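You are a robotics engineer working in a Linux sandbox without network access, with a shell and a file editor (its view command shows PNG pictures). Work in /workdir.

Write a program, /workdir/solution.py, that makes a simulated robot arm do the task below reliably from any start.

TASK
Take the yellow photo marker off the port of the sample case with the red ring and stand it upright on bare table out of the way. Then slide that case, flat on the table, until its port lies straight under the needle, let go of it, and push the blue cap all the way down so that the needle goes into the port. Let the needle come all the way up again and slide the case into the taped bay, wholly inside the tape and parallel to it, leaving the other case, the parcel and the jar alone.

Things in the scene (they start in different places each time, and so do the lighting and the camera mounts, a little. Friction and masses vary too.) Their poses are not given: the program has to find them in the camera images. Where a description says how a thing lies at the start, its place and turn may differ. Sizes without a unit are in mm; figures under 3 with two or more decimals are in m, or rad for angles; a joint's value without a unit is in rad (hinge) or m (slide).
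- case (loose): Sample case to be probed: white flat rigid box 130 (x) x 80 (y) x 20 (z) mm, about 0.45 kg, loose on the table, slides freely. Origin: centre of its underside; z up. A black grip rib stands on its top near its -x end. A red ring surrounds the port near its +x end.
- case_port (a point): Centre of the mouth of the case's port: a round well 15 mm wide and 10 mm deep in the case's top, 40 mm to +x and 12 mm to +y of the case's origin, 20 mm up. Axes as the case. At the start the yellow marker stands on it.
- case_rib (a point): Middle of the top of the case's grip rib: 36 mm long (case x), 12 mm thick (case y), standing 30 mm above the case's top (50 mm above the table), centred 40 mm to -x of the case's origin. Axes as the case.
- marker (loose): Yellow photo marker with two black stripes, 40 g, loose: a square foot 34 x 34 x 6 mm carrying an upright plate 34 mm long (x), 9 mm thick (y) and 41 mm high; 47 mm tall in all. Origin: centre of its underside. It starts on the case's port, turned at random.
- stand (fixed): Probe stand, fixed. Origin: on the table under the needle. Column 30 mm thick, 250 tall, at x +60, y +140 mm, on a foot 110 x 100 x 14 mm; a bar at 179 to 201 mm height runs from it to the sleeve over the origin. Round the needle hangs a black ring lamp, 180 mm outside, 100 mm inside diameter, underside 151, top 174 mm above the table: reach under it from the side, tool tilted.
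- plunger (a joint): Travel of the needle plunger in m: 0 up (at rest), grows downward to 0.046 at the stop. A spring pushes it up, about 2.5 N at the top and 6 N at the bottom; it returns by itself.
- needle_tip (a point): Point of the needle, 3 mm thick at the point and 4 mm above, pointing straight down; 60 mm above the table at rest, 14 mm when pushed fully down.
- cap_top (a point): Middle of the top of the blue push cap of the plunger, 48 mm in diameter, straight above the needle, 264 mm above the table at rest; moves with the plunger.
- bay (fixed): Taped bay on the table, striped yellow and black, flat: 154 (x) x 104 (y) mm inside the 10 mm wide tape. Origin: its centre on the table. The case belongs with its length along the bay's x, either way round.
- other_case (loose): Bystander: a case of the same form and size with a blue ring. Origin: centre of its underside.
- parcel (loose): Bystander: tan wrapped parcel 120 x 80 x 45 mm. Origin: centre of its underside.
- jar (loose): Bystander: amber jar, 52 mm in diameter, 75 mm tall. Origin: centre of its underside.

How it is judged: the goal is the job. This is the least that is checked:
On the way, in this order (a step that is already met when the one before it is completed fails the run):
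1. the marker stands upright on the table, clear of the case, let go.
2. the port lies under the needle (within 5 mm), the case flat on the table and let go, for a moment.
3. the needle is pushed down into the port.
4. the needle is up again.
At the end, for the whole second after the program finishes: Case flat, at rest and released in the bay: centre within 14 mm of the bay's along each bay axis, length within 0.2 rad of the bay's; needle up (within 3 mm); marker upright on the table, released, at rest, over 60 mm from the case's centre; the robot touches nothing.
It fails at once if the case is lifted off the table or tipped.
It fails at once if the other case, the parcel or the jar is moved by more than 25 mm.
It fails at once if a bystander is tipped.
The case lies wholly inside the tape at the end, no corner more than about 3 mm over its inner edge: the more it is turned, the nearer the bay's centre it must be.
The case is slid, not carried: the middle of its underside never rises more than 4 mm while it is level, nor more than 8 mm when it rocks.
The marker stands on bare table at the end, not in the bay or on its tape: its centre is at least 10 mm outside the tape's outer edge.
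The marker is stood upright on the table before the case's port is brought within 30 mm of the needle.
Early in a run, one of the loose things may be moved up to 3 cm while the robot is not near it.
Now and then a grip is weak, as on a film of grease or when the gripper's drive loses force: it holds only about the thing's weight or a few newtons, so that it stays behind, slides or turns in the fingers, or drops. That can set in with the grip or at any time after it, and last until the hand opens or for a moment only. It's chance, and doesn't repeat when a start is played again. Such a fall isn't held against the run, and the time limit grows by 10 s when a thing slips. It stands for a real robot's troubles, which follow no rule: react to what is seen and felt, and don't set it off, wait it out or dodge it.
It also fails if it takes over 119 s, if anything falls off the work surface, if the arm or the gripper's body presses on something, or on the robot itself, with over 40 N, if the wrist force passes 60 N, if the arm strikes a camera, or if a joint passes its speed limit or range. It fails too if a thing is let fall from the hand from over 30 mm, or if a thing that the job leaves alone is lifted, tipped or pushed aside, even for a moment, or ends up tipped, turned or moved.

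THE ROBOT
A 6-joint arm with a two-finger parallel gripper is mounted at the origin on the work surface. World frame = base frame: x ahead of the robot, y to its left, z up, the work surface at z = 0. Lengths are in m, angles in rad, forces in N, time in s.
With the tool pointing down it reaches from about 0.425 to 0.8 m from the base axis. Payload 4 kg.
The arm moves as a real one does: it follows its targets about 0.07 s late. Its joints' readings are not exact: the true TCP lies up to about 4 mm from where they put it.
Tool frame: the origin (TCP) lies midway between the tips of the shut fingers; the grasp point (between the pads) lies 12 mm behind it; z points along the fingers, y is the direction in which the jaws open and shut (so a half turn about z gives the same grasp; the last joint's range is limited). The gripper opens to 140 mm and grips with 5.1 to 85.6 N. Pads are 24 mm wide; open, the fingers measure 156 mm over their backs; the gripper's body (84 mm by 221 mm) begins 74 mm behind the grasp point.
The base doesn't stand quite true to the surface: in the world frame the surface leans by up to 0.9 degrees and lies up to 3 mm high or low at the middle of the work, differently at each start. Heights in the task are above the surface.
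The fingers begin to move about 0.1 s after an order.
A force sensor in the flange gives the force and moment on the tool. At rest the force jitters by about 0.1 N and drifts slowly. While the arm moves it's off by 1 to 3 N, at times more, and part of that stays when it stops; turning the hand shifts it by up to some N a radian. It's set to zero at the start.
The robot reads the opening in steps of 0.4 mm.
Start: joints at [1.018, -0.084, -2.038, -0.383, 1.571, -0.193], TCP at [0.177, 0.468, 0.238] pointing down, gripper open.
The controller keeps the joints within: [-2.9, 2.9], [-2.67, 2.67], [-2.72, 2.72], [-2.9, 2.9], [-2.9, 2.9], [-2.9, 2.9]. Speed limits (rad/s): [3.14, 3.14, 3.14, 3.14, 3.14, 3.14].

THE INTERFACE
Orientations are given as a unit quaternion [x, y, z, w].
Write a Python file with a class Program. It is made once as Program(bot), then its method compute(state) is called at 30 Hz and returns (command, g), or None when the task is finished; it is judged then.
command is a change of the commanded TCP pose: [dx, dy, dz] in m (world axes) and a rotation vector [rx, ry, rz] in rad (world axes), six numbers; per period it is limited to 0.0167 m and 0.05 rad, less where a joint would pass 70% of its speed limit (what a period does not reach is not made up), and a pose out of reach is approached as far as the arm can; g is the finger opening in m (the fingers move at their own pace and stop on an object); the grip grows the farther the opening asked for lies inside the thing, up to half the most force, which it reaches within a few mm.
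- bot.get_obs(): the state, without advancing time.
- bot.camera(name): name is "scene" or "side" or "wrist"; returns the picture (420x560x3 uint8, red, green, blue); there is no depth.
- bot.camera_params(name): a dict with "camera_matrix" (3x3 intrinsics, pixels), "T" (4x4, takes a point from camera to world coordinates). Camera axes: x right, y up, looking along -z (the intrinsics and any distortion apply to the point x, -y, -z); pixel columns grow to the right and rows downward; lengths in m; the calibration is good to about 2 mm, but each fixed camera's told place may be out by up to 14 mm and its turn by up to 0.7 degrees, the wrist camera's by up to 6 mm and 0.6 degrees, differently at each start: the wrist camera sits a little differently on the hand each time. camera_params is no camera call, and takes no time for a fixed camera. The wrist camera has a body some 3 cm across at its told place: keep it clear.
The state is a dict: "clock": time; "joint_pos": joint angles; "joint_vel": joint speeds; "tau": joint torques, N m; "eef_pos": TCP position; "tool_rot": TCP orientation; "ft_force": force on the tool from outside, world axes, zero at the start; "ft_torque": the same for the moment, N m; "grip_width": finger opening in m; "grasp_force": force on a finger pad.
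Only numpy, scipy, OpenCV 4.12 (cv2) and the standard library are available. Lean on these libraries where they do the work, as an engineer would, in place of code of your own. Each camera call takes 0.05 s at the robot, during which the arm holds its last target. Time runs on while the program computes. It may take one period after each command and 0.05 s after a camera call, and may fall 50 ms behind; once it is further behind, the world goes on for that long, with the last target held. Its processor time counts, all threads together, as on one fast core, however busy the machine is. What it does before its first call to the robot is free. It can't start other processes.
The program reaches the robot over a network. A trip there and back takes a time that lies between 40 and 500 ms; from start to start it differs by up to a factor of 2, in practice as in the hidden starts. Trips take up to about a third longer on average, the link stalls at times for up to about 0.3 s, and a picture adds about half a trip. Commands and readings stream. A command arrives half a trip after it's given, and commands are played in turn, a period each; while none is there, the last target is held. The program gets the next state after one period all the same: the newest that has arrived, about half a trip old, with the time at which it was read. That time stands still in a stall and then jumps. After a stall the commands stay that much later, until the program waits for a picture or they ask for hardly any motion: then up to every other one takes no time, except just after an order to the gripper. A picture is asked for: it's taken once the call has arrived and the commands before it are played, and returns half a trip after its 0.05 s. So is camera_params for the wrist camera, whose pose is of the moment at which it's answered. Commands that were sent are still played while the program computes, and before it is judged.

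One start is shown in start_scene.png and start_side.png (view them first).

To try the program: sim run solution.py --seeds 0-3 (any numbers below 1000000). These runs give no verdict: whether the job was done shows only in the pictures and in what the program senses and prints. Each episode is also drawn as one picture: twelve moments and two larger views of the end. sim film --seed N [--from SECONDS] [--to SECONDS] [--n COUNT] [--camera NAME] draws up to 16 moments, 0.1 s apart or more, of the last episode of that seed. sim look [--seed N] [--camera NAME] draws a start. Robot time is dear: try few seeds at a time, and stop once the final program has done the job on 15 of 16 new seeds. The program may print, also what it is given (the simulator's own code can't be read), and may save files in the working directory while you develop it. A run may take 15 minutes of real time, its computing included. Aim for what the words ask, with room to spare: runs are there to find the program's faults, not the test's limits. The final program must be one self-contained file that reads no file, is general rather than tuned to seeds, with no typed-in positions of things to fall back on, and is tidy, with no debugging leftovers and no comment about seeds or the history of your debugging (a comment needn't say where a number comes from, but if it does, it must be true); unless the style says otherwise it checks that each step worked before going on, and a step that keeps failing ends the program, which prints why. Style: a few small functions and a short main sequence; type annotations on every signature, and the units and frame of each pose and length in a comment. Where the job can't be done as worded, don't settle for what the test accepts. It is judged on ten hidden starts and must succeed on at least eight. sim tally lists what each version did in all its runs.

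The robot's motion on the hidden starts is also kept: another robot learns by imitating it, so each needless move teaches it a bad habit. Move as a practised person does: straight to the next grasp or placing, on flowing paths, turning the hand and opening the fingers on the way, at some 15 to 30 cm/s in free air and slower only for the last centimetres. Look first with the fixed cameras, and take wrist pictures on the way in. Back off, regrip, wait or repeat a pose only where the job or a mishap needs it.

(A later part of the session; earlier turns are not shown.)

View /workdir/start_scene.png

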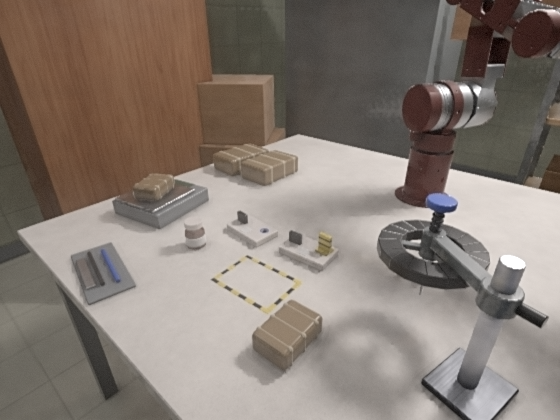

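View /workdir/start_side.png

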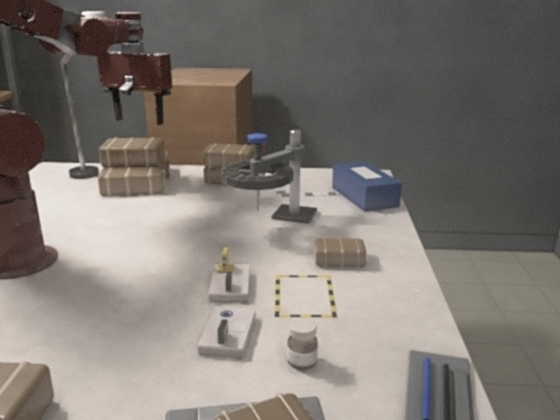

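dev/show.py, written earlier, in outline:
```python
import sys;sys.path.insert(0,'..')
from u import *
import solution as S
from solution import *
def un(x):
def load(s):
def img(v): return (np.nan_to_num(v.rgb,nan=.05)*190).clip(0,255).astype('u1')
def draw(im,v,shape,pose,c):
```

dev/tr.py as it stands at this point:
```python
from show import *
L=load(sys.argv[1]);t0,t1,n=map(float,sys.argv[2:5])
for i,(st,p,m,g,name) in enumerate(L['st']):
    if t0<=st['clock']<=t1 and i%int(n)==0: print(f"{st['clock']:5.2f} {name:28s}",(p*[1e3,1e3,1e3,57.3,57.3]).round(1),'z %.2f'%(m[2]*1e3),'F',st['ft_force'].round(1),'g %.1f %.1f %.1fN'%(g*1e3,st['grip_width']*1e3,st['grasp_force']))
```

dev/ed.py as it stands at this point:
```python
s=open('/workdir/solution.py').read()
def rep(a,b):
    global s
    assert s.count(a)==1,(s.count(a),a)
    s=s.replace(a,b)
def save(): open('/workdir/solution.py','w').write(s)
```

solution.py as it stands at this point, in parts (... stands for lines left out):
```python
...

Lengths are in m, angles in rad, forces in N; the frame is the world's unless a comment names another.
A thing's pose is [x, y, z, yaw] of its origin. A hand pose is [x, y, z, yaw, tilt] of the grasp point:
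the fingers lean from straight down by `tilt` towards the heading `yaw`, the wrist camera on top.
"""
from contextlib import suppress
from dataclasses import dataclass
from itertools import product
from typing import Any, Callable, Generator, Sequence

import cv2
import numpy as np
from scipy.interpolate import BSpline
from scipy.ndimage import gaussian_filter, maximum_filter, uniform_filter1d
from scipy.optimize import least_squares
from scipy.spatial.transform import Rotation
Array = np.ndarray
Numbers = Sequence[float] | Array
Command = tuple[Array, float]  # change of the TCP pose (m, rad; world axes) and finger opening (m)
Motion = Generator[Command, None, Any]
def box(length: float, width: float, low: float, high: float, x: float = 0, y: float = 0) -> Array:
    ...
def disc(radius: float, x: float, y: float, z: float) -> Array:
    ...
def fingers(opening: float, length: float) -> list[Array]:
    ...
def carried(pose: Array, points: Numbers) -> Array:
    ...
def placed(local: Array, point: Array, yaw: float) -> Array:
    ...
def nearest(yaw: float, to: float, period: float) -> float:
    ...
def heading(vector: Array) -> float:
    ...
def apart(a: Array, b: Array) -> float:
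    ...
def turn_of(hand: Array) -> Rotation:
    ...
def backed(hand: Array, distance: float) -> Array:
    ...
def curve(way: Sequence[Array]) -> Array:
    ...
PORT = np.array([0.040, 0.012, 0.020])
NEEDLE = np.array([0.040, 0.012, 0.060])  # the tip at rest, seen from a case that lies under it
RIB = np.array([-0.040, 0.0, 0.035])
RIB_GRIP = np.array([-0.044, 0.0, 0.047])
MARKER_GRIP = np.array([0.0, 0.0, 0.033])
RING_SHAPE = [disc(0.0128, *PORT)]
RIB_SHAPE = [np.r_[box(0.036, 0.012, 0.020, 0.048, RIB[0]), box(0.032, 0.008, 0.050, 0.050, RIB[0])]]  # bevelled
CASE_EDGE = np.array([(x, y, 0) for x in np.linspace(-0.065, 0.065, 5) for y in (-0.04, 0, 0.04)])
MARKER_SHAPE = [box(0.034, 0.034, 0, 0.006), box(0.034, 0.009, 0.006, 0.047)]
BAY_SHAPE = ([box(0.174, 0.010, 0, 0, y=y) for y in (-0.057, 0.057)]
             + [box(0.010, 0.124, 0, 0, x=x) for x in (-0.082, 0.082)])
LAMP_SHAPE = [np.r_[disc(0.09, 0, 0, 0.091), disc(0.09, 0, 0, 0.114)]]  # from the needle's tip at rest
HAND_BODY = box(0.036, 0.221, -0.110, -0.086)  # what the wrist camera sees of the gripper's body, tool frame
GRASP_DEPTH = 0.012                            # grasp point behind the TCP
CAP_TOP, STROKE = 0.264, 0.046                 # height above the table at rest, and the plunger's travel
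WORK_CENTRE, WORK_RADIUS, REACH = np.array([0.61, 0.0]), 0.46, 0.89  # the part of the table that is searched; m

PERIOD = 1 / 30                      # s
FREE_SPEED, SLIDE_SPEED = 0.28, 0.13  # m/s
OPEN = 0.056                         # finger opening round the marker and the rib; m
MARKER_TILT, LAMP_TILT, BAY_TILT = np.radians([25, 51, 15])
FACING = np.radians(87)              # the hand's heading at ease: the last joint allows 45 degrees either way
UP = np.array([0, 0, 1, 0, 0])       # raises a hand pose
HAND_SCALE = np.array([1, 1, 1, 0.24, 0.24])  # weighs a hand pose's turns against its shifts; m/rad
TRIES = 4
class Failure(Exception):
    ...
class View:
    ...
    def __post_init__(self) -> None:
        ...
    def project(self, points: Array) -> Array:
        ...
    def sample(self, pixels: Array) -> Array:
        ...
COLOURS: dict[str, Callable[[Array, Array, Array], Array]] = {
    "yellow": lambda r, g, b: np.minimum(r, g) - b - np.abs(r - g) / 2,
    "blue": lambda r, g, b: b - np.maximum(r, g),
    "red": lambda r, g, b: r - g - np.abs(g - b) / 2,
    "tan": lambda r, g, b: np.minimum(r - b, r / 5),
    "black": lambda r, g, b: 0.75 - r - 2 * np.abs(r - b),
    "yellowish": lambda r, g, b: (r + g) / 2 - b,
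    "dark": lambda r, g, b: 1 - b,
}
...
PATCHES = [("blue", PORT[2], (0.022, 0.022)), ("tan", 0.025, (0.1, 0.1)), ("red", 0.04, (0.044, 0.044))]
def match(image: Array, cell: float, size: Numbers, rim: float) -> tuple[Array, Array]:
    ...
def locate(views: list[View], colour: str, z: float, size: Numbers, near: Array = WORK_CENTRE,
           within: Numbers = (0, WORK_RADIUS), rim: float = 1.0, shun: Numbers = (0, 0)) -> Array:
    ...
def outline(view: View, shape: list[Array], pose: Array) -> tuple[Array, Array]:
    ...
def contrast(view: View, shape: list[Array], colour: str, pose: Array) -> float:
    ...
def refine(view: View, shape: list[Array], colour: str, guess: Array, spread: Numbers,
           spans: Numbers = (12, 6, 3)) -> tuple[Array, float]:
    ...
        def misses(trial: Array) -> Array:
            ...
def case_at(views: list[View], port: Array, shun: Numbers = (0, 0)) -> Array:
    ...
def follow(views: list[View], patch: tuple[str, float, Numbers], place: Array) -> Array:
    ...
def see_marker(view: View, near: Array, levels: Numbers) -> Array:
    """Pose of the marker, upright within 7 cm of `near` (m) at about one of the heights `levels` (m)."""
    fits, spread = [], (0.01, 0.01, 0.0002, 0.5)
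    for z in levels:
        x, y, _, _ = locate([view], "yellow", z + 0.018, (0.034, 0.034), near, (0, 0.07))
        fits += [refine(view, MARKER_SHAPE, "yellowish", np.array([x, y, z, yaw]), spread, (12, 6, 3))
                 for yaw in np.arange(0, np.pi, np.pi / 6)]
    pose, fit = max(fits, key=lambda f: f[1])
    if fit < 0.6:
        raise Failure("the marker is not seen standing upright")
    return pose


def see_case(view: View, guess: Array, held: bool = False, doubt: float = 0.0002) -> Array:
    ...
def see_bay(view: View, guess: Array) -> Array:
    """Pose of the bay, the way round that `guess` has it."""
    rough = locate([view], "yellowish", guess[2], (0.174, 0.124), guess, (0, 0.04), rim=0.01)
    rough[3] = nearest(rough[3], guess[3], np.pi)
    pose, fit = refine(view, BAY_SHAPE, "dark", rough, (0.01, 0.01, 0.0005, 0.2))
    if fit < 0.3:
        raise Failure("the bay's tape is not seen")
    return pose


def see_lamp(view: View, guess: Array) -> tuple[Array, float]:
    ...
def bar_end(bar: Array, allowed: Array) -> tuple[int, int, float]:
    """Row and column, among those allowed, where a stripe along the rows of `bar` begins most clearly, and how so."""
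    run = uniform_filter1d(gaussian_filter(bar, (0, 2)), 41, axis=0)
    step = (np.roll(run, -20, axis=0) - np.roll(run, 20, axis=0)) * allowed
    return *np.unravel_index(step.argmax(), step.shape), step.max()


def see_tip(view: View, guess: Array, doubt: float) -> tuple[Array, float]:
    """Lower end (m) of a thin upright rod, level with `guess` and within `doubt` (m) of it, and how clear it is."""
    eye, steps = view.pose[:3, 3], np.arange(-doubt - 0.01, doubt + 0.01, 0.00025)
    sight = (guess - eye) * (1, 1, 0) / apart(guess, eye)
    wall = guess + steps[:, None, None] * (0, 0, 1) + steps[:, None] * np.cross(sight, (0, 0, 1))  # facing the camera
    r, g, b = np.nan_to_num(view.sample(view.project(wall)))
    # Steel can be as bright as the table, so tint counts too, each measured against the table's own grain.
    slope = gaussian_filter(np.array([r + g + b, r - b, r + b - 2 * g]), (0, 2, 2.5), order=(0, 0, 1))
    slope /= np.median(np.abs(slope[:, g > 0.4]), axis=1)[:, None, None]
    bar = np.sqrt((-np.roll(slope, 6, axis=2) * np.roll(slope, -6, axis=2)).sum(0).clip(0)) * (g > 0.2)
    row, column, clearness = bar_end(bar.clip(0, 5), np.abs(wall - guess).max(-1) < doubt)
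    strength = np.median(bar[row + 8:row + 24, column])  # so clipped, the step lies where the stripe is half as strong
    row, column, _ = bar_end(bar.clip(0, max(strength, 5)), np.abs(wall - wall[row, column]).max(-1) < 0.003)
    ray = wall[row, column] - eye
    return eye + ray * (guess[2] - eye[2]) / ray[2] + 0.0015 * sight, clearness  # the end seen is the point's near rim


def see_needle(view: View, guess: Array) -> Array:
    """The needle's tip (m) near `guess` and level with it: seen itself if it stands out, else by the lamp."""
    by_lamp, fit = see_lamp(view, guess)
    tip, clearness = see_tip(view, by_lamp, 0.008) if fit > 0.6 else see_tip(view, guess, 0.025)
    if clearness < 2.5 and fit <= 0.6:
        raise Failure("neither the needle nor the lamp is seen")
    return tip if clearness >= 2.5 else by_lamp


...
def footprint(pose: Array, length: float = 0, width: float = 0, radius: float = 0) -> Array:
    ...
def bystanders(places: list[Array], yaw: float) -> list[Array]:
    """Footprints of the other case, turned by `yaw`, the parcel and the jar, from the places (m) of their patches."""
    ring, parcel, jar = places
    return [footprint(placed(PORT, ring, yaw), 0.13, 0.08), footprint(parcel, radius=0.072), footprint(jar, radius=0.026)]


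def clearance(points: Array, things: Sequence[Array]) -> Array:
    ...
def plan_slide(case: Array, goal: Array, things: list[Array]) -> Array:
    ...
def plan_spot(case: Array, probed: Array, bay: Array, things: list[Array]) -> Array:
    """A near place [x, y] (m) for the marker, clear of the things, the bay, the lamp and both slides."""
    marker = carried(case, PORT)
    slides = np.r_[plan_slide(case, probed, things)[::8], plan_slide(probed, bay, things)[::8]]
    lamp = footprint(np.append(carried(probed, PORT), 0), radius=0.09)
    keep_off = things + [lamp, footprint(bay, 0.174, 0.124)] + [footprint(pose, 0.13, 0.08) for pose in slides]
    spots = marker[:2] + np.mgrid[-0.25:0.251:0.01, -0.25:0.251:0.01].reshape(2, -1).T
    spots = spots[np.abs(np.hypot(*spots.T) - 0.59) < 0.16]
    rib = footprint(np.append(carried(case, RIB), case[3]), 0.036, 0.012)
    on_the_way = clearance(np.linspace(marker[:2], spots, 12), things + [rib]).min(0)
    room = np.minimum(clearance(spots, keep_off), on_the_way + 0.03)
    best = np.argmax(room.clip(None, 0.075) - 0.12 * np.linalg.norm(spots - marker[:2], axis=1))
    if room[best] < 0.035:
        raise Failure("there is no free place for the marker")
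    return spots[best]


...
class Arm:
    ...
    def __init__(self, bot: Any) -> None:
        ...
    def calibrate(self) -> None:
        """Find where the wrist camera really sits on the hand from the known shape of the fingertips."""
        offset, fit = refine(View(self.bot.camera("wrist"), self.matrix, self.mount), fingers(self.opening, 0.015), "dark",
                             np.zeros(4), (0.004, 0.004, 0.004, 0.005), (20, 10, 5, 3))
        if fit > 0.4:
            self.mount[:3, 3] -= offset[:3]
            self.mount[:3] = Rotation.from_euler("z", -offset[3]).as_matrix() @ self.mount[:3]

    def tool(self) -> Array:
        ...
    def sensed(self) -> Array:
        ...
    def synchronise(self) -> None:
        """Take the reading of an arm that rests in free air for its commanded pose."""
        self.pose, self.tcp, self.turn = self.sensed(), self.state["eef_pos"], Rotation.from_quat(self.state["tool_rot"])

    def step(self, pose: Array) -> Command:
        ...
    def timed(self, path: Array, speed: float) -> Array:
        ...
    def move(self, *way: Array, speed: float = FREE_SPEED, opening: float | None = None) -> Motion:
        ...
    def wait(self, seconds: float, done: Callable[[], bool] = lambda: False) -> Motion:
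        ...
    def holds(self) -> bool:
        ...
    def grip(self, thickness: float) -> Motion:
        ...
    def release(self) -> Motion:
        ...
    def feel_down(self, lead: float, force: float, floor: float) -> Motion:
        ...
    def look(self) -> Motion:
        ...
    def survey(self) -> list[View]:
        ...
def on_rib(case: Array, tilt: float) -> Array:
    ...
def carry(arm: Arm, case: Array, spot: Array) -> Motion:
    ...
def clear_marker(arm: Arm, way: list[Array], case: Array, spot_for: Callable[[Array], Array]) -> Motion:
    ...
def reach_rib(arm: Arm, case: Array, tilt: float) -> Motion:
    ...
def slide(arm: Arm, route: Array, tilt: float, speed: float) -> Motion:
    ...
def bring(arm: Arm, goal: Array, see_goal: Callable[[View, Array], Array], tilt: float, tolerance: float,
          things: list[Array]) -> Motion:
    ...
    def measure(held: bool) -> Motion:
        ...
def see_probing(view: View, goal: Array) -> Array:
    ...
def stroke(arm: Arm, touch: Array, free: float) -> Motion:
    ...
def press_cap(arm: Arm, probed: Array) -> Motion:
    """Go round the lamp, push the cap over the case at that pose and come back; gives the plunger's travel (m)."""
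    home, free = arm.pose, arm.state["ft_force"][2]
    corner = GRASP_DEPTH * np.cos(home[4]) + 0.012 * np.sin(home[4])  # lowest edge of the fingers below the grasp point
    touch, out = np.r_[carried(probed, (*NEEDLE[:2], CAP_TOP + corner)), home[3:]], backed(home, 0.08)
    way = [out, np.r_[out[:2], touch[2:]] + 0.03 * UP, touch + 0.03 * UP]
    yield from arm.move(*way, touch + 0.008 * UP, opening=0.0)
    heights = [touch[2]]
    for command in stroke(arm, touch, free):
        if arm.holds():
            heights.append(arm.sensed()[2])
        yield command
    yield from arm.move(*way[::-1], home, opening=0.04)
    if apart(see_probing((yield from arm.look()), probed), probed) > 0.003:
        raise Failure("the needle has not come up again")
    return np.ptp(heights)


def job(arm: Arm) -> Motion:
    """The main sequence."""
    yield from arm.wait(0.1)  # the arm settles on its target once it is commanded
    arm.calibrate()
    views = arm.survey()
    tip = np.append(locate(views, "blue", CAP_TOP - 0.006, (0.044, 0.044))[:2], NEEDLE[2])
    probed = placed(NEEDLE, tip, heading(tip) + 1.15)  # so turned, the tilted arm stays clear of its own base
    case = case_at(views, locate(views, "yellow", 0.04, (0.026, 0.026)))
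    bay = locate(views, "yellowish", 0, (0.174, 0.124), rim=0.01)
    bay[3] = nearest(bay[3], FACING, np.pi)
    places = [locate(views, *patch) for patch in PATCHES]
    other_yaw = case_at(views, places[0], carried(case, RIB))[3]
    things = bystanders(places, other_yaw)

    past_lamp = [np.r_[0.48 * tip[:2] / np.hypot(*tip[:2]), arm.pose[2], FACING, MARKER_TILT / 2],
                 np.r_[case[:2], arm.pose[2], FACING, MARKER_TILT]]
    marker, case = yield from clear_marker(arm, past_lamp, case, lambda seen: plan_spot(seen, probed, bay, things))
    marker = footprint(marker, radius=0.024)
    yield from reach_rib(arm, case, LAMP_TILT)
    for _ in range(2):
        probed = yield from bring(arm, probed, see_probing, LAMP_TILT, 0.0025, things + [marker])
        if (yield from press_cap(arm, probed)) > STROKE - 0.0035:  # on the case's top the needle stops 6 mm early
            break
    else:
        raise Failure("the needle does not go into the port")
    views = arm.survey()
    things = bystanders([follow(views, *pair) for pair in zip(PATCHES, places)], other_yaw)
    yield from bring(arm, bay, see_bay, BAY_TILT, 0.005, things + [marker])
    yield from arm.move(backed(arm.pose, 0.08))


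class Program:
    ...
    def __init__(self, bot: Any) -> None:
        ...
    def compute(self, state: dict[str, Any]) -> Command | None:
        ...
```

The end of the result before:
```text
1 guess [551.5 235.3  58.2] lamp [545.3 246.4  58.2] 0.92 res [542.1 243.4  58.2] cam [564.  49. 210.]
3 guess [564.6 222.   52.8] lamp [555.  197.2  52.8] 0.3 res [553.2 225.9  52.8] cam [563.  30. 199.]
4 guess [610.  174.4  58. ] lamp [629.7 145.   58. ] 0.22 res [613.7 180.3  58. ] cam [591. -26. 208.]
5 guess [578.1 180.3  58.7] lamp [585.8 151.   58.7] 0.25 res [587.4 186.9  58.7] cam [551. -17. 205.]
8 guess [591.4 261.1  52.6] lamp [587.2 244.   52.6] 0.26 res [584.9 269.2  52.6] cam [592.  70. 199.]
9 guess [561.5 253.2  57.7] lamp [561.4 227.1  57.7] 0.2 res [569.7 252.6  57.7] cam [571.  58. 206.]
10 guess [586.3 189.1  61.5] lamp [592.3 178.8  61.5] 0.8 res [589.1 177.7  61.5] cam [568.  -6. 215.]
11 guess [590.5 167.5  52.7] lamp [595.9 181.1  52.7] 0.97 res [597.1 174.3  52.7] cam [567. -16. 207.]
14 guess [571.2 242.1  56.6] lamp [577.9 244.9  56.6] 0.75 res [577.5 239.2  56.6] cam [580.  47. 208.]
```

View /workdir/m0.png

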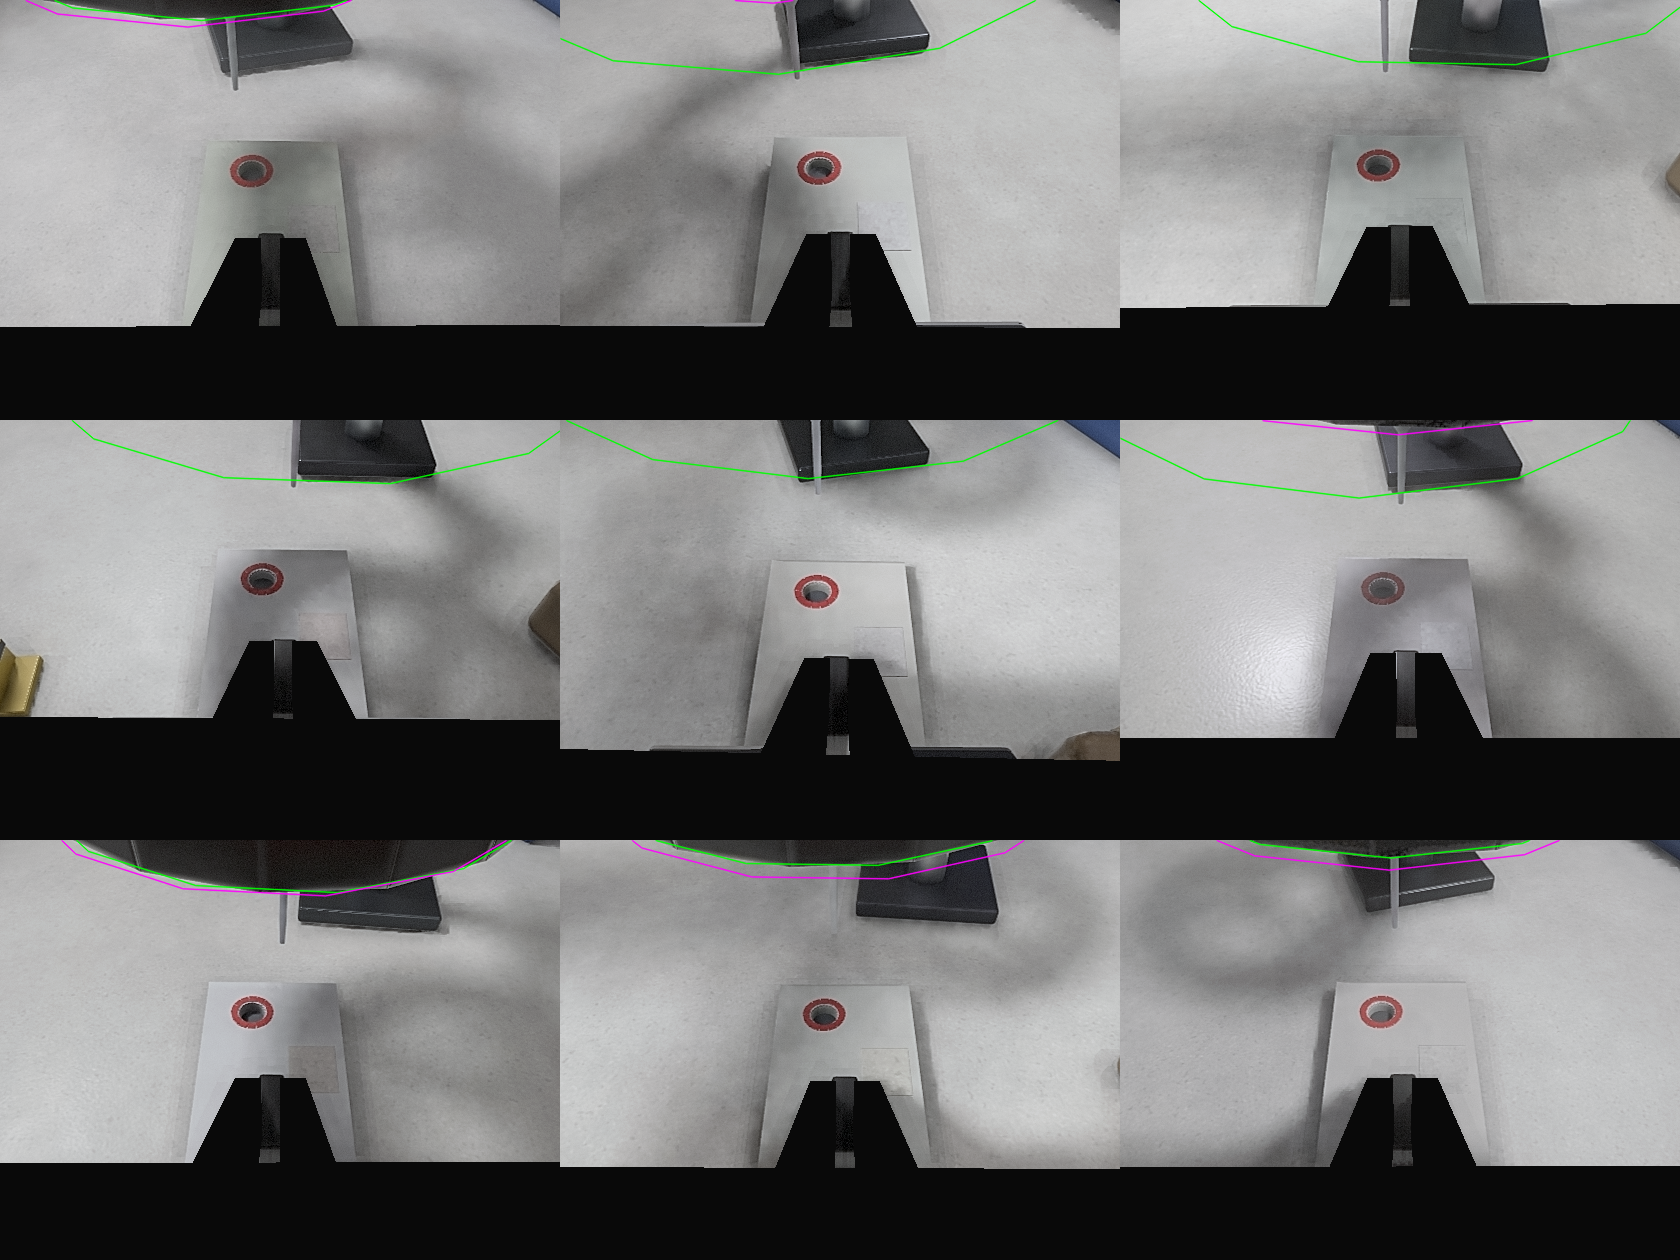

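```bash
cd /workdir/dev && cat > t12.py <<'E'
from show import *
for s in sys.argv[1:]:
    L=load(s)
    r=[(st['clock'],m[2]*1e3,st['grasp_force'],st['ft_force'][2],p[2]*1e3) for st,p,m,g,name in L['st'] if name.startswith('press_cap')]
    r=np.array(r);lo=np.where(r[:,2]>0.1)[0]
    if not len(lo): continue
    a,b=lo[0],lo[-1]
    print(s,'down: %.1f -> first %.1f | bottom %.1f | last %.1f -> %.1f'%(r[a-1,1],r[a,1],r[lo,1].min(),r[b,1],r[b+1,1]),'gaps',(b-a+1)-len(lo), 'up forces',r[b-8:b+2,2].round(1))
E
python3 t12.py 0 1 2 3 4 5 6 7 8 9 10 11 12 13 14; python3 tr.py 1 20.5 24.5 2
```

```text
0 down: 285.4 -> first 282.7 | bottom 237.1 | last 282.2 -> 284.5 gaps 0 up forces [2.3 2.2 1.8 1.7 1.6 1.4 1.3 1.2 1.1 0. ]
1 down: 281.5 -> first 278.9 | bottom 233.3 | last 279.9 -> 282.6 gaps 0 up forces [2.1 2.1 1.9 1.8 1.6 1.4 1.3 1.2 0.9 0. ]
2 down: 283.9 -> first 280.5 | bottom 234.5 | last 278.4 -> 281.3 gaps 0 up forces [2.3 2.1 2.  2.  1.8 1.7 1.4 1.3 1.1 0. ]
3 down: 276.9 -> first 274.0 | bottom 230.3 | last 274.1 -> 277.2 gaps 0 up forces [2.2 2.  1.8 1.7 1.5 1.5 1.4 1.3 1.2 0. ]
4 down: 282.1 -> first 277.2 | bottom 235.0 | last 281.4 -> 283.1 gaps 0 up forces [2.2 2.1 1.9 1.7 1.5 1.5 1.4 1.3 1.1 0. ]
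5 down: 283.1 -> first 277.5 | bottom 234.8 | last 279.4 -> 282.1 gaps 0 up forces [2.2 2.1 2.  1.8 1.7 1.5 1.3 1.2 1.1 0. ]
6 down: 285.0 -> first 281.9 | bottom 236.3 | last 281.7 -> 283.8 gaps 0 up forces [2.3 2.1 1.9 1.7 1.6 1.5 1.4 1.2 1.1 0. ]
7 down: 287.3 -> first 282.6 | bottom 237.4 | last 283.3 -> 284.7 gaps 0 up forces [1.9 1.9 1.8 1.7 1.6 1.3 1.2 1.2 1.1 0. ]
8 down: 278.8 -> first 276.8 | bottom 232.1 | last 276.9 -> 279.1 gaps 0 up forces [2.2 2.1 1.9 1.8 1.6 1.4 1.3 1.2 1.2 0. ]
9 down: 279.3 -> first 277.0 | bottom 230.8 | last 276.7 -> 278.9 gaps 0 up forces [2.2 2.  1.8 1.7 1.6 1.5 1.3 1.2 1.1 0. ]
10 down: 283.2 -> first 281.8 | bottom 235.8 | last 281.5 -> 283.6 gaps 0 up forces [2.5 2.2 2.1 1.9 1.8 1.7 1.6 1.2 1.1 0. ]
11 down: 277.5 -> first 271.5 | bottom 228.4 | last 273.5 -> 275.8 gaps 0 up forces [2.4 2.  1.9 1.8 1.6 1.5 1.3 1.2 1.1 0. ]
12 down: 277.4 -> first 274.9 | bottom 230.3 | last 276.2 -> 278.2 gaps 0 up forces [2.2 2.  1.9 1.7 1.6 1.4 1.3 1.2 1.1 0. ]
13 down: 281.6 -> first 277.7 | bottom 234.0 | last 280.6 -> 287.5 gaps 0 up forces [1.5 1.4 1.2 1.1 0.7 0.7 0.7 0.7 0.7 0. ]
14 down: 279.2 -> first 276.3 | bottom 230.4 | last 274.9 -> 277.9 gaps 0 up forces [2.3 2.2 2.  1.9 1.7 1.6 1.4 1.2 1.1 0. ]
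20.52 press_cap/press_cap          [542.3 242.9 286.2  89.1  51. ] z 288.79 F [ 0.8  0.7 -2.3] g 0.0 0.4 0.0N
20.59 press_cap/press_cap          [542.3 242.9 283.6  89.1  51. ] z 285.46 F [ 0.8 -0.9 -3. ] g 0.0 0.4 0.0N
20.66 press_cap/press_cap          [542.3 242.9 279.6  89.1  51. ] z 285.81 F [ 0.9 -1.4 -2.2] g 0.0 0.4 0.0N
20.68 press_cap/press_cap          [542.3 242.9 275.1  89.1  51. ] z 286.11 F [ 1.1 -0.9 -1.5] g 0.0 0.4 0.0N
20.74 press_cap/press_cap          [542.3 242.9 270.5  89.1  51. ] z 286.72 F [ 0.8 -0.3 -1.8] g 0.0 0.4 0.0N
20.86 press_cap/press_cap          [542.3 242.9 265.9  89.1  51. ] z 286.69 F [ 0.6 -0.9 -2.3] g 0.0 0.4 0.0N
20.93 press_cap/press_cap          [542.3 242.9 261.3  89.1  51. ] z 285.63 F [ 1.  -1.  -0.9] g 0.0 0.4 0.0N
20.99 press_cap/press_cap          [542.3 242.9 256.7  89.1  51. ] z 281.48 F [ 1.3 -0.3 -1.9] g 0.0 0.4 0.0N
21.05 press_cap/press_cap          [542.3 242.9 252.1  89.1  51. ] z 277.01 F [ 0.5 -1.2  0.1] g 0.0 0.4 1.4N
21.05 press_cap/press_cap          [542.3 242.9 247.5  89.1  51. ] z 277.01 F [ 0.5 -1.2  0.1] g 0.0 0.4 1.4N
21.12 press_cap/press_cap          [542.3 242.9 243.1  89.1  51. ] z 272.23 F [-0.1 -1.5  1.1] g 0.0 0.4 1.7N
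21.24 press_cap/press_cap          [542.3 242.9 239.5  89.1  51. ] z 263.32 F [-0.6 -2.5  1.9] g 0.0 0.4 2.0N
21.31 press_cap/press_cap          [542.3 242.9 237.3  89.1  51. ] z 260.03 F [ 1.9 -1.1  0.5] g 0.0 0.4 2.0N
21.39 press_cap/press_cap          [542.3 242.9 236.4  89.1  51. ] z 257.12 F [-2.8 -2.6  4. ] g 0.0 0.4 2.3N
21.44 press_cap/press_cap          [542.3 242.9 236.2  89.1  51. ] z 252.99 F [ 0.4 -2.2  2.2] g 0.0 0.4 2.4N
21.51 press_cap/press_cap          [542.3 242.9 236.2  89.1  51. ] z 248.33 F [-0.9 -2.2  2.5] g 0.0 0.4 2.6N
21.59 press_cap/press_cap          [542.3 242.9 236.2  89.1  51. ] z 242.61 F [ 0.1 -2.2  3.2] g 0.0 0.4 2.8N
21.65 press_cap/press_cap          [542.3 242.9 236.2  89.1  51. ] z 239.48 F [ 0.2 -1.8  3.4] g 0.0 0.4 2.9N
21.72 press_cap/press_cap          [542.3 242.9 235.7  89.1  51. ] z 237.26 F [ 0.1 -2.3  3.6] g 0.0 0.4 2.9N
21.77 press_cap/press_cap          [542.3 242.9 234.9  89.1  51. ] z 236.57 F [-0.2 -2.4  3.4] g 0.0 0.4 2.9N
21.82 press_cap/press_cap          [542.3 242.9 234.5  89.1  51. ] z 236.52 F [-0.8 -2.2  3.9] g 0.0 0.4 2.9N
21.89 press_cap/press_cap          [542.3 242.9 234.5  89.1  51. ] z 236.60 F [-1.4 -2.6  3.7] g 0.0 0.4 2.9N
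21.98 press_cap/press_cap          [542.3 242.9 234.5  89.1  51. ] z 236.55 F [-1.3 -2.4  3.7] g 0.0 0.4 2.9N
22.06 press_cap/press_cap          [542.3 242.9 234.5  89.1  51. ] z 236.57 F [-2.4 -2.7  3.9] g 0.0 0.4 2.9N
22.12 press_cap/press_cap          [542.3 242.9 233.9  89.1  51. ] z 236.00 F [-2.1 -2.5  3.8] g 0.0 0.4 3.0N
22.18 press_cap/press_cap          [542.3 242.9 233.1  89.1  51. ] z 235.08 F [-1.1 -2.1  3.8] g 0.0 0.4 3.0N
22.25 press_cap/press_cap          [542.3 242.9 232.7  89.1  51. ] z 234.91 F [-1.1 -2.4  3.9] g 0.0 0.4 3.0N
22.32 press_cap/press_cap          [542.3 242.9 232.7  89.1  51. ] z 234.96 F [-1.7 -2.5  3.6] g 0.0 0.4 3.0N
22.39 press_cap/press_cap          [542.3 242.9 232.7  89.1  51. ] z 234.93 F [-1.7 -2.8  4.1] g 0.0 0.4 3.0N
22.46 press_cap/press_cap          [542.3 242.9 232.4  89.1  51. ] z 234.56 F [-2.4 -3.4  4.4] g 0.0 0.4 3.0N
22.50 press_cap/press_cap          [542.3 242.9 231.7  89.1  51. ] z 233.95 F [-2.4 -2.9  4.3] g 0.0 0.4 3.1N
22.56 press_cap/press_cap          [542.3 242.9 231.4  89.1  51. ] z 233.58 F [-1.8 -3.2  5.1] g 0.0 0.4 3.4N
22.64 press_cap/press_cap          [542.3 242.9 231.3  89.1  51. ] z 233.54 F [-4.2 -3.6  6.1] g 0.0 0.4 3.8N
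22.73 press_cap/press_cap          [542.3 242.9 231.3  89.1  51. ] z 233.56 F [-3.4 -3.6  5.7] g 0.0 0.4 3.7N
22.79 press_cap/press_cap          [542.3 242.9 231.2  89.1  51. ] z 233.50 F [-5.  -4.3  7.1] g 0.0 0.4 4.3N
22.85 press_cap/press_cap          [542.3 242.9 231.4  89.1  51. ] z 233.38 F [-8.3 -6.2 10.1] g 0.0 0.4 6.1N
22.91 press_cap/press_cap          [542.3 242.9 232.9  89.1  51. ] z 233.32 F [-10.3  -7.2  12.5] g 0.0 0.4 7.1N
22.98 press_cap/press_cap          [542.3 242.9 237.2  89.1  51. ] z 233.32 F [-10.9  -7.7  12.5] g 0.0 0.4 7.2N
22.99 press_cap/press_cap          [542.3 242.9 244.   89.1  51. ] z 233.32 F [-10.9  -7.5  12.7] g 0.0 0.4 7.2N
23.06 press_cap/press_cap          [542.3 242.9 252.   89.1  51. ] z 233.32 F [-11.2  -7.4  12.7] g 0.0 0.4 7.2N
23.19 press_cap/press_cap          [542.3 242.9 260.1  89.1  51. ] z 233.32 F [-10.2  -7.4  12.7] g 0.0 0.4 7.2N
23.26 press_cap/press_cap          [542.3 242.9 268.1  89.1  51. ] z 233.65 F [ 1.3 -2.   3.2] g 0.0 0.4 2.9N
23.31 press_cap/press_cap          [542.3 242.9 275.6  89.1  51. ] z 235.95 F [ 4.6 -1.3  1.4] g 0.0 0.4 2.7N
23.38 press_cap/press_cap          [542.3 242.9 281.7  89.1  51. ] z 243.02 F [ 2.9 -2.2  2.3] g 0.0 0.4 2.4N
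23.46 press_cap/press_cap          [542.3 242.9 285.4  89.1  51. ] z 253.53 F [ 1.5 -1.3  1.6] g 0.0 0.4 2.0N
23.52 press_cap/press_cap          [542.3 242.9 286.9  89.1  51. ] z 258.77 F [ 1.1 -1.8  3.7] g 0.0 0.4 2.1N
23.57 press_cap/press_cap          [542.3 242.9 287.2  89.1  51. ] z 259.93 F [ 3.8 -0.4 -2.1] g 0.0 0.4 1.8N
23.64 press_cap/press_cap/move     [542.3 242.9 287.2  89.1  51. ] z 267.64 F [-0.1 -2.   0. ] g 0.0 0.4 1.4N
23.72 press_cap/press_cap/move     [542.3 242.8 287.6  89.1  51. ] z 276.80 F [-1.  -2.2  0.1] g 0.0 0.4 1.2N
23.79 press_cap/press_cap/move     [542.4 242.3 289.8  89.1  51. ] z 282.63 F [ 1.3 -0.8 -1. ] g 0.0 0.4 0.0N
23.86 press_cap/press_cap/move     [542.6 239.1 294.4  89.1  51. ] z 284.95 F [ 0.6 -0.2 -1.8] g 0.0 0.4 0.0N
23.93 press_cap/press_cap/move     [543.2 230.7 300.2  89.1  51. ] z 285.48 F [ 1.1 -0.5 -2.2] g 0.0 0.4 0.0N
23.96 press_cap/press_cap/move     [544.2 216.7 304.9  89.1  51. ] z 285.32 F [ 1.4 -0.3 -2.8] g 0.0 0.4 0.0N
24.02 press_cap/press_cap/move     [545.4 199.4 307.6  89.1  51. ] z 285.12 F [ 1.2 -0.  -2.9] g 0.0 0.4 0.0N
24.11 press_cap/press_cap/move     [546.7 181.  308.8  89.1  51. ] z 286.42 F [ 1.   0.2 -3.5] g 0.0 0.4 0.0N
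24.16 press_cap/press_cap/move     [547.9 162.6 308.   89.1  51. ] z 288.99 F [ 0.2  1.1 -3. ] g 0.0 0.4 0.0N
24.23 press_cap/press_cap/move     [549.2 144.8 304.   89.1  51. ] z 294.95 F [ 0.2  2.3 -2.5] g 0.0 0.4 0.0N
24.30 press_cap/press_cap/move     [550.3 129.  295.4  89.1  51. ] z 302.45 F [ 2.   0.8 -1.1] g 0.0 0.4 0.0N
24.39 press_cap/press_cap/move     [551.2 116.3 282.4  89.1  51. ] z 308.22 F [ 0.3 -1.  -2. ] g 40.0 0.4 0.0N
24.45 press_cap/press_cap/move     [551.8 107.4 266.5  89.1  51. ] z 309.39 F [ 1.5 -0.7 -0.8] g 40.0 0.4 0.0N
```

```bash
cd /workdir/dev && python3 tr.py 1 27 35 4; python3 tr.py 12 28.5 36 6
```

```text
27.15 bring/grip/wait              [553.5 158.6  45.2  89.1  51. ] z 45.20 F [ 0.9 -0.7 -2.4] g 11.5 40.1 0.0N
27.30 bring/grip/wait              [553.5 158.6  45.2  89.1  51. ] z 45.20 F [ 1.1 -0.5 -2.5] g 11.5 40.1 0.0N
27.38 bring/grip/wait              [553.5 158.6  45.2  89.1  51. ] z 45.20 F [ 1.3 -0.6 -2.4] g 11.5 40.1 0.0N
27.55 bring/grip/wait              [553.5 158.6  45.2  89.1  51. ] z 45.20 F [ 1.  -0.6 -2.3] g 11.5 32.5 0.0N
27.70 bring/slide                  [553.5 158.6  44.7  89.1  51. ] z 45.20 F [ 1.8 -0.7 -3.1] g 11.5 12.8 0.6N
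27.81 bring/slide                  [553.4 157.5  44.8  89.   50.9] z 45.26 F [ 1.4 -0.2 -2. ] g 11.5 12.0 19.8N
27.97 bring/slide                  [552.8 150.1  44.8  88.9  50.3] z 45.25 F [ 1.5 -0.4 -2.4] g 11.5 12.0 20.1N
28.08 bring/slide                  [551.6 135.7  44.7  88.7  49.2] z 45.24 F [ 1.1  0.1 -2.2] g 11.5 12.0 20.3N
28.18 bring/slide                  [550.2 119.4  44.7  88.4  48. ] z 45.24 F [ 1.4  2.2 -1.5] g 11.5 12.0 20.7N
28.34 bring/slide                  [548.8 103.   44.7  88.1  46.7] z 45.22 F [ 2.1  2.6 -0.3] g 11.5 12.0 20.5N
28.50 bring/slide                  [547.4  86.7  44.7  87.9  45.4] z 45.20 F [ 3.6  1.9 -0.6] g 11.5 12.0 20.7N
28.61 bring/slide                  [546.   70.3  44.6  87.6  44.2] z 45.15 F [1.1 0.8 0.8] g 11.5 12.0 20.5N
28.77 bring/slide                  [544.6  54.   44.6  87.3  42.9] z 45.08 F [1.7 2.3 1.7] g 11.5 12.0 20.5N
28.90 bring/slide                  [543.2  37.6  44.5  87.   41.6] z 45.02 F [1.3 1.6 1.1] g 11.5 12.0 20.5N
28.99 bring/slide                  [541.8  21.2  44.5  86.8  40.3] z 44.97 F [1.5 2.1 2.3] g 11.5 12.0 20.5N
29.17 bring/slide                  [540.4   4.9  44.3  86.5  39.1] z 44.85 F [0.9 2.7 3.3] g 11.5 12.0 20.5N
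29.29 bring/slide                  [539.  -11.5  44.3  86.2  37.8] z 44.75 F [0.4 1.6 3.1] g 11.5 12.0 20.5N
29.43 bring/slide                  [537.6 -27.8  44.1  85.9  36.5] z 44.64 F [1.4 2.8 3.3] g 11.5 12.0 20.5N
29.57 bring/slide                  [536.3 -44.2  44.   85.7  35.3] z 44.55 F [2.2 2.3 3.2] g 11.5 12.0 20.6N
29.66 bring/slide                  [534.9 -60.5  44.   85.4  34. ] z 44.47 F [2.2 2.7 3.3] g 11.5 12.0 20.6N
29.82 bring/slide                  [533.5 -76.9  43.8  85.1  32.7] z 44.35 F [1.2 2.4 4.1] g 11.5 12.0 20.6N
29.97 bring/slide                  [532.1 -93.2  43.7  84.9  31.5] z 44.24 F [2.  3.2 4.8] g 11.5 12.0 20.6N
30.07 bring/slide                  [ 530.7 -109.6   43.7   84.6   30.2] z 44.17 F [1.4 3.  5. ] g 11.5 12.0 20.6N
30.17 bring/slide                  [ 529.3 -126.    43.6   84.3   28.9] z 44.08 F [0.8 2.7 4.2] g 11.5 12.0 20.6N
30.29 bring/slide                  [ 527.9 -142.3   43.5   84.    27.7] z 43.99 F [1.2 2.3 5.3] g 11.5 12.0 20.5N
30.49 bring/slide                  [ 526.5 -158.7   43.4   83.8   26.4] z 43.87 F [1.9 2.3 1.7] g 11.5 12.0 20.4N
30.62 bring/slide                  [ 525.1 -175.    43.3   83.5   25.1] z 43.80 F [1.2 1.7 4.8] g 11.5 12.0 20.5N
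30.77 bring/slide                  [ 523.7 -191.4   43.2   83.2   23.9] z 43.69 F [-1.   2.6  3.7] g 11.5 12.0 20.6N
30.89 bring/slide                  [ 522.3 -207.7   43.1   82.9   22.6] z 43.61 F [0.5 2.5 5.9] g 11.5 12.0 20.6N
31.02 bring/slide                  [ 520.9 -224.1   43.    82.7   21.3] z 43.53 F [0.9 1.9 4.3] g 11.5 12.0 20.6N
31.13 bring/slide                  [ 519.5 -240.4   42.9   82.4   20. ] z 43.44 F [1.4 2.8 5.4] g 11.5 12.0 20.5N
31.30 bring/slide                  [ 518.1 -256.8   42.8   82.1   18.8] z 43.31 F [1.2 3.3 6.6] g 11.5 12.0 20.5N
31.38 bring/slide                  [ 516.7 -273.1   42.8   81.9   17.5] z 43.26 F [0.9 3.1 7.7] g 11.5 12.0 20.5N
31.54 bring/slide                  [ 515.4 -288.3   42.6   81.6   16.3] z 43.14 F [1.6 3.5 6.4] g 11.5 12.0 20.5N
31.66 bring/slide                  [ 514.5 -299.3   42.5   81.4   15.5] z 43.05 F [1.8 2.5 6.3] g 11.5 12.0 20.6N
31.80 bring/slide                  [ 514.1 -304.4   42.4   81.3   15.1] z 42.94 F [0.7 3.1 7.6] g 11.5 12.0 20.5N
31.94 bring/slide                  [ 514.  -305.4   42.3   81.3   15. ] z 42.84 F [0.6 3.5 7.1] g 11.5 12.0 20.6N
32.08 bring/measure/look/wait      [ 514.  -305.4   42.3   81.3   15. ] z 42.78 F [0.8 2.7 6.9] g 11.5 12.0 20.6N
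32.67 bring/slide                  [ 514.2 -306.    42.2   81.3   15. ] z 42.74 F [-0.4  4.   9.7] g 11.5 12.0 20.7N
32.82 bring/slide                  [ 512.7 -309.8   42.2   80.9   15. ] z 42.74 F [ 0.2  4.1 10.2] g 11.5 12.0 20.7N
32.91 bring/slide                  [ 510.5 -315.4   42.2   80.3   15. ] z 42.74 F [-0.4  4.2 10.4] g 11.5 12.0 20.7N
33.07 bring/slide                  [ 508.7 -319.9   42.2   79.9   15. ] z 42.74 F [0.8 4.  8.6] g 11.5 12.0 21.0N
33.18 bring/slide                  [ 508.3 -321.    42.3   79.8   15. ] z 42.75 F [2.2 3.5 8.4] g 11.5 12.0 21.0N
33.34 bring/release/wait           [ 508.3 -321.    42.3   79.8   15. ] z 42.79 F [1.5 2.9 8.1] g 56.0 12.0 21.0N
33.47 bring/release/wait           [ 508.3 -321.    42.3   79.8   15. ] z 42.82 F [1.6 2.8 7.7] g 56.0 12.0 21.0N
33.62 bring/measure/look/wait      [ 508.3 -321.    42.3   79.8   15. ] z 42.81 F [1.2 2.7 7.8] g 56.0 12.0 21.0N
34.27 move                         [ 508.2 -321.3   43.3   79.8   15. ] z 41.70 F [ 0.4  0.  -0.1] g 56.0 55.8 0.0N
34.38 move                         [ 507.5 -325.5   59.1   79.8   15. ] z 41.87 F [ 0.4 -0.7 -0.3] g 56.0 55.8 0.0N
34.53 move                         [ 505.9 -334.    91.7   79.8   15. ] z 41.98 F [ 0.6 -0.1 -0.4] g 56.0 55.8 0.0N
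34.66 move                         [ 504.8 -340.   114.1   79.8   15. ] z 42.30 F [ 1.  -0.4 -0.7] g 56.0 55.8 0.0N
34.79 move                         [ 504.6 -341.4  119.4   79.8   15. ] z 53.49 F [-0.1  0.4 -3.3] g 56.0 55.8 0.0N
28.74 bring/grip/wait              [545.  211.4  41.1  95.4  51. ] z 41.07 F [-0.2  0.1 -0.2] g 11.5 40.1 0.0N
28.89 bring/grip/wait              [545.  211.4  41.1  95.4  51. ] z 41.08 F [-0.5 -0.   0.4] g 11.5 40.1 0.0N
29.08 bring/grip/wait              [545.  211.4  41.1  95.4  51. ] z 41.07 F [-0.4  0.4 -0.2] g 11.5 37.6 0.0N
29.31 bring/slide                  [545.1 211.4  40.6  95.4  51. ] z 41.09 F [ 0.4  0.5 -0.5] g 11.5 12.0 0.3N
29.53 bring/slide                  [546.2 207.9  40.6  95.2  50.6] z 41.09 F [-0.1 -0.  -0.3] g 11.5 12.0 17.8N
29.76 bring/slide                  [552.  190.2  40.6  94.6  48.8] z 41.09 F [-0.4  0.2 -0.4] g 11.5 12.0 17.8N
29.96 bring/slide                  [559.4 167.5  40.6  93.7  46.5] z 41.08 F [-1.2  2.2  2.2] g 11.5 12.0 17.8N
30.13 bring/slide                  [566.8 144.8  40.6  92.8  44.2] z 41.09 F [-1.5  3.4  3.3] g 11.5 12.0 17.8N
30.32 bring/slide                  [574.2 122.1  40.6  91.9  41.9] z 41.10 F [-0.7  1.4  2.4] g 11.5 12.0 17.9N
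30.54 bring/slide                  [581.6  99.4  40.6  91.   39.6] z 41.07 F [-2.1  1.9  3.6] g 11.5 12.0 17.9N
30.77 bring/slide                  [589.1  76.7  40.5  90.1  37.3] z 41.00 F [-0.8  2.8  4.8] g 11.5 12.0 17.9N
30.96 bring/slide                  [596.5  54.1  40.4  89.2  35. ] z 40.94 F [-1.7  1.8  4.9] g 11.5 12.0 17.9N
31.10 bring/slide                  [603.9  31.4  40.4  88.4  32.7] z 40.90 F [-1.2  2.6  5.4] g 11.5 12.0 18.0N
31.35 bring/slide                  [611.4   8.7  40.4  87.5  30.4] z 40.90 F [-1.1  2.2  5.7] g 11.5 12.0 18.0N
31.55 bring/slide                  [618.8 -14.   40.4  86.6  28.1] z 40.86 F [-2.   2.9  5.8] g 11.5 12.0 18.0N
31.75 bring/slide                  [626.2 -36.7  40.3  85.7  25.8] z 40.82 F [-0.8  2.3  6.1] g 11.5 12.0 18.0N
31.95 bring/slide                  [633.7 -59.4  40.3  84.8  23.5] z 40.78 F [-2.  2.  5.] g 11.5 12.0 18.0N
32.13 bring/slide                  [641.1 -82.   40.2  83.9  21.1] z 40.75 F [0.1 2.8 5.7] g 11.5 12.0 18.1N
32.37 bring/slide                  [ 648.6 -104.7   40.2   83.    18.8] z 40.71 F [-1.9  2.1  6.1] g 11.5 12.0 18.1N
32.55 bring/slide                  [ 655.7 -126.3   40.2   82.2   16.6] z 40.67 F [-1.4  3.2  6.6] g 11.5 12.0 18.1N
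32.76 bring/slide                  [ 660.  -139.4   40.1   81.7   15.3] z 40.63 F [-2.4  3.6  6.8] g 11.5 12.0 18.1N
32.90 bring/slide                  [ 660.9 -142.1   40.1   81.6   15. ] z 40.63 F [0.1 0.5 5.9] g 11.5 12.0 18.2N
33.60 bring/slide                  [ 661.5 -141.8   40.1   81.6   15. ] z 40.58 F [-1.9  3.5  8.9] g 11.5 12.0 18.2N
33.88 bring/slide                  [ 664.  -145.8   40.1   81.1   15. ] z 40.58 F [-1.6  3.2  8.6] g 11.5 12.0 18.2N
34.08 bring/slide                  [ 668.6 -153.5   40.1   80.2   15. ] z 40.58 F [-2.6  2.9  9.1] g 11.5 12.0 18.2N
34.27 bring/slide                  [ 670.4 -156.4   40.1   79.8   15. ] z 40.62 F [-1.1  2.8  9.3] g 11.5 12.0 18.2N
34.45 bring/release/wait           [ 670.4 -156.4   40.1   79.8   15. ] z 40.68 F [-2.4  3.  10. ] g 56.0 12.0 18.2N
34.67 bring/measure/look/wait      [ 670.4 -156.4   40.1   79.8   15. ] z 40.73 F [-3.   3.4 10.2] g 56.0 12.0 18.2N
35.42 move                         [ 670.1 -157.9   45.9   79.8   15. ] z 39.14 F [-0.1  0.  -0.2] g 56.0 55.8 0.0N
35.62 move                         [ 668.  -169.4   89.5   79.8   15. ] z 39.30 F [-0.3  0.  -0.3] g 56.0 55.8 0.0N
35.81 move                         [ 666.8 -176.4  116.1   79.8   15. ] z 42.37 F [ 0.6  0.1 -2.4] g 56.0 55.8 0.0N
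```

```bash
cd /workdir/dev && cp ../solution.py sol_v11.py && python3 - <<'E'
import ed
from ed import rep,save
rep('''level with `guess` and within `doubt` (m) of it, and how clear it is."""''','''level with `guess` and within `doubt` (m) of it, and its credit (0 to 1)."""''')
rep('''    return eye + ray * (guess[2] - eye[2]) / ray[2] + 0.0015 * sight, clearness  # the end seen is the point's near rim
''','''    tip = eye + ray * (guess[2] - eye[2]) / ray[2] + 0.0015 * sight  # the end seen is the point's near rim
    return tip, min(strength / 10, 1) if clearness >= 2.5 else 0
''')
rep('''seen itself if it stands out, else by the lamp."""''','''the fainter it is, the more the lamp counts."""''')
rep('''    tip, clearness = see_tip(view, by_lamp, 0.008) if fit > 0.6 else see_tip(view, guess, 0.025)
    if clearness < 2.5 and fit <= 0.6:
        raise Failure("neither the needle nor the lamp is seen")
    return tip if clearness >= 2.5 else by_lamp
''','''    if fit > 0.6:
        tip, credit = see_tip(view, by_lamp, 0.008)
        return by_lamp + credit * (tip - by_lamp)
    tip, credit = see_tip(view, guess, 0.025)
    if not credit:
        raise Failure("neither the needle nor the lamp is seen")
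    return tip
''')
rep('''    heights = [touch[2]]
    for command in stroke(arm, touch, free):
        if arm.holds():
            heights.append(arm.sensed()[2])
        yield command
    yield from arm.move(*way[::-1], home, opening=0.04)
    if apart(see_probing((yield from arm.look()), probed), probed) > 0.003:
        raise Failure("the needle has not come up again")
    return np.ptp(heights)
''','''    heights, on_cap = [], []
    for command in chain(stroke(arm, touch, free), arm.move(*way[::-1], home, opening=0.04)):
        heights.append(arm.sensed()[2])
        on_cap.append(arm.holds())
        yield command
    felt = np.flatnonzero(on_cap)
    if not felt.size or max(heights[felt[-1]:felt[-1] + 2]) < heights[felt[0]] - 0.002:
        raise Failure("the cap was not felt to follow the fingers up again")
    return max(touch[2], heights[felt[0]]) - min(heights[felt[0]:felt[-1] + 1])
''')
rep('from itertools import product','from itertools import chain, product')
save()
E
awk 'length>120{print FILENAME": "FNR": "length}' ../solution.py; python3 -m pyflakes ../solution.py 2>&1 | head; python3 t12.py 1 | head -1
```

```text
../solution.py: 359: 122
../solution.py: 411: 123
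../solution.py: 429: 121
1 down: 281.5 -> first 278.9 | bottom 233.3 | last 279.9 -> 282.6 gaps 0 up forces [2.1 2.1 1.9 1.8 1.6 1.4 1.3 1.2 0.9 0. ]
```

```bash
cd /workdir/dev && python3 - <<'E'
import ed
from ed import rep,save
rep('''    heights, on_cap = [], []
    for command in chain(stroke(arm, touch, free), arm.move(*way[::-1], home, opening=0.04)):
        heights.append(arm.sensed()[2])
        on_cap.append(arm.holds())
        yield command
    felt = np.flatnonzero(on_cap)
    if not felt.size or max(heights[felt[-1]:felt[-1] + 2]) < heights[felt[0]] - 0.002:
        raise Failure("the cap was not felt to follow the fingers up again")
    return max(touch[2], heights[felt[0]]) - min(heights[felt[0]:felt[-1] + 1])
''','''    readings = []
    for command in chain(stroke(arm, touch, free), arm.move(*way[::-1], home, opening=0.04)):
        readings.append((arm.sensed()[2], arm.holds()))
        yield command
    heights, pressed = np.array(readings).T
    on_cap = np.flatnonzero(pressed * (heights > CAP_TOP - STROKE))
    if not on_cap.size or heights[on_cap[-1] + 1] < heights[on_cap[0]] - 0.002:
        raise Failure("the cap has not followed the fingers up again")
    return np.ptp(np.append(heights[on_cap], touch[2]))
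''')
rep('''    return [footprint(placed(PORT, ring, yaw), 0.13, 0.08), footprint(parcel, radius=0.072), footprint(jar, radius=0.026)]
''','''    return [footprint(placed(PORT, ring, yaw), *CASE_SIZE), footprint(parcel, radius=0.072),
            footprint(jar, radius=0.026)]
''')
rep('''        offset, fit = refine(View(self.bot.camera("wrist"), self.matrix, self.mount), fingers(self.opening, 0.015), "dark",
                             np.zeros(4), (0.004, 0.004, 0.004, 0.005), (20, 10, 5, 3))
''','''        view, tips = View(self.bot.camera("wrist"), self.matrix, self.mount), fingers(self.opening, 0.015)  # tool frame
        offset, fit = refine(view, tips, "dark", np.zeros(4), (0.004, 0.004, 0.004, 0.005), (20, 10, 5, 3))
''')
rep('''        self.pose, self.tcp, self.turn = self.sensed(), self.state["eef_pos"], Rotation.from_quat(self.state["tool_rot"])
''','''        self.pose = self.sensed()
        self.tcp, self.turn = self.state["eef_pos"], Rotation.from_quat(self.state["tool_rot"])
''')
ed.s=ed.s.replace('0.13, 0.08)','*CASE_SIZE)').replace('(0.174, 0.124)','BAY_SIZE').replace('footprint(bay, 0.174, 0.124)','footprint(bay, *BAY_SIZE)')
rep('''HAND_BODY = box(''','''CASE_SIZE, BAY_SIZE = (0.13, 0.08), (0.174, 0.124)  # length and width, the bay's with its tape
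HAND_BODY = box(''')
rep('''def see_tip(view: View, guess: Array, doubt: float) -> tuple[Array, float]:
    """Lower end (m) of a thin upright rod, level with `guess` and within `doubt` (m) of it, and its credit (0 to 1)."""''','''def see_tip(view: View, guess: Array, doubt: float) -> tuple[Array, float]:
    """Lower end (m) of a thin upright rod, level with `guess` and within `doubt` (m) of it, and its credit, 0 to 1."""''')
rep('''spread, (12, 6, 3))
                 for yaw''','''spread)
                 for yaw''')
save()
E
awk 'length>120{print FILENAME": "FNR": "length}' ../solution.py; grep -n "CASE_SIZE\|BAY_SIZE" ../solution.py; python3 - <<'E'
import ast,re
s=open('/workdir/solution.py').read();t=ast.parse(s)
names=[n.id for n in ast.walk(t) if isinstance(n,ast.Name) and isinstance(n.ctx,ast.Load)]+[n.attr for n in ast.walk(t) if isinstance(n,ast.Attribute)]
for n in ast.walk(t):
    if isinstance(n,(ast.FunctionDef,ast.ClassDef)) and n.name not in names: print('unused',n.name)
    if isinstance(n,ast.alias) and (n.asname or n.name) not in names: print('unused',n.name)
    if isinstance(n,ast.Name) and isinstance(n.ctx,ast.Store) and n.id not in names: print('unused',n.id)
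E
```

```text
101:CASE_SIZE, BAY_SIZE = (0.13, 0.08), (0.174, 0.124)  # length and width, the bay's with its tape
295:    rough = locate([view], "yellowish", guess[2], BAY_SIZE, guess, (0, 0.04), rim=0.01)
360:    return [footprint(placed(PORT, ring, yaw), *CASE_SIZE), footprint(parcel, radius=0.072),
388:    keep_off = things + [lamp, footprint(bay, *BAY_SIZE)] + [footprint(pose, *CASE_SIZE) for pose in slides]
530:    off_case = level[np.argmax(clearance(level, [footprint(case, *CASE_SIZE)]) > 0.03)]
669:    bay = locate(views, "yellowish", 0, BAY_SIZE, rim=0.01)
unused Program
unused __post_init__
unused __init__
unused __init__
unused compute
unused _
unused _
unused _
unused _
unused _
unused _
unused _
unused _
```

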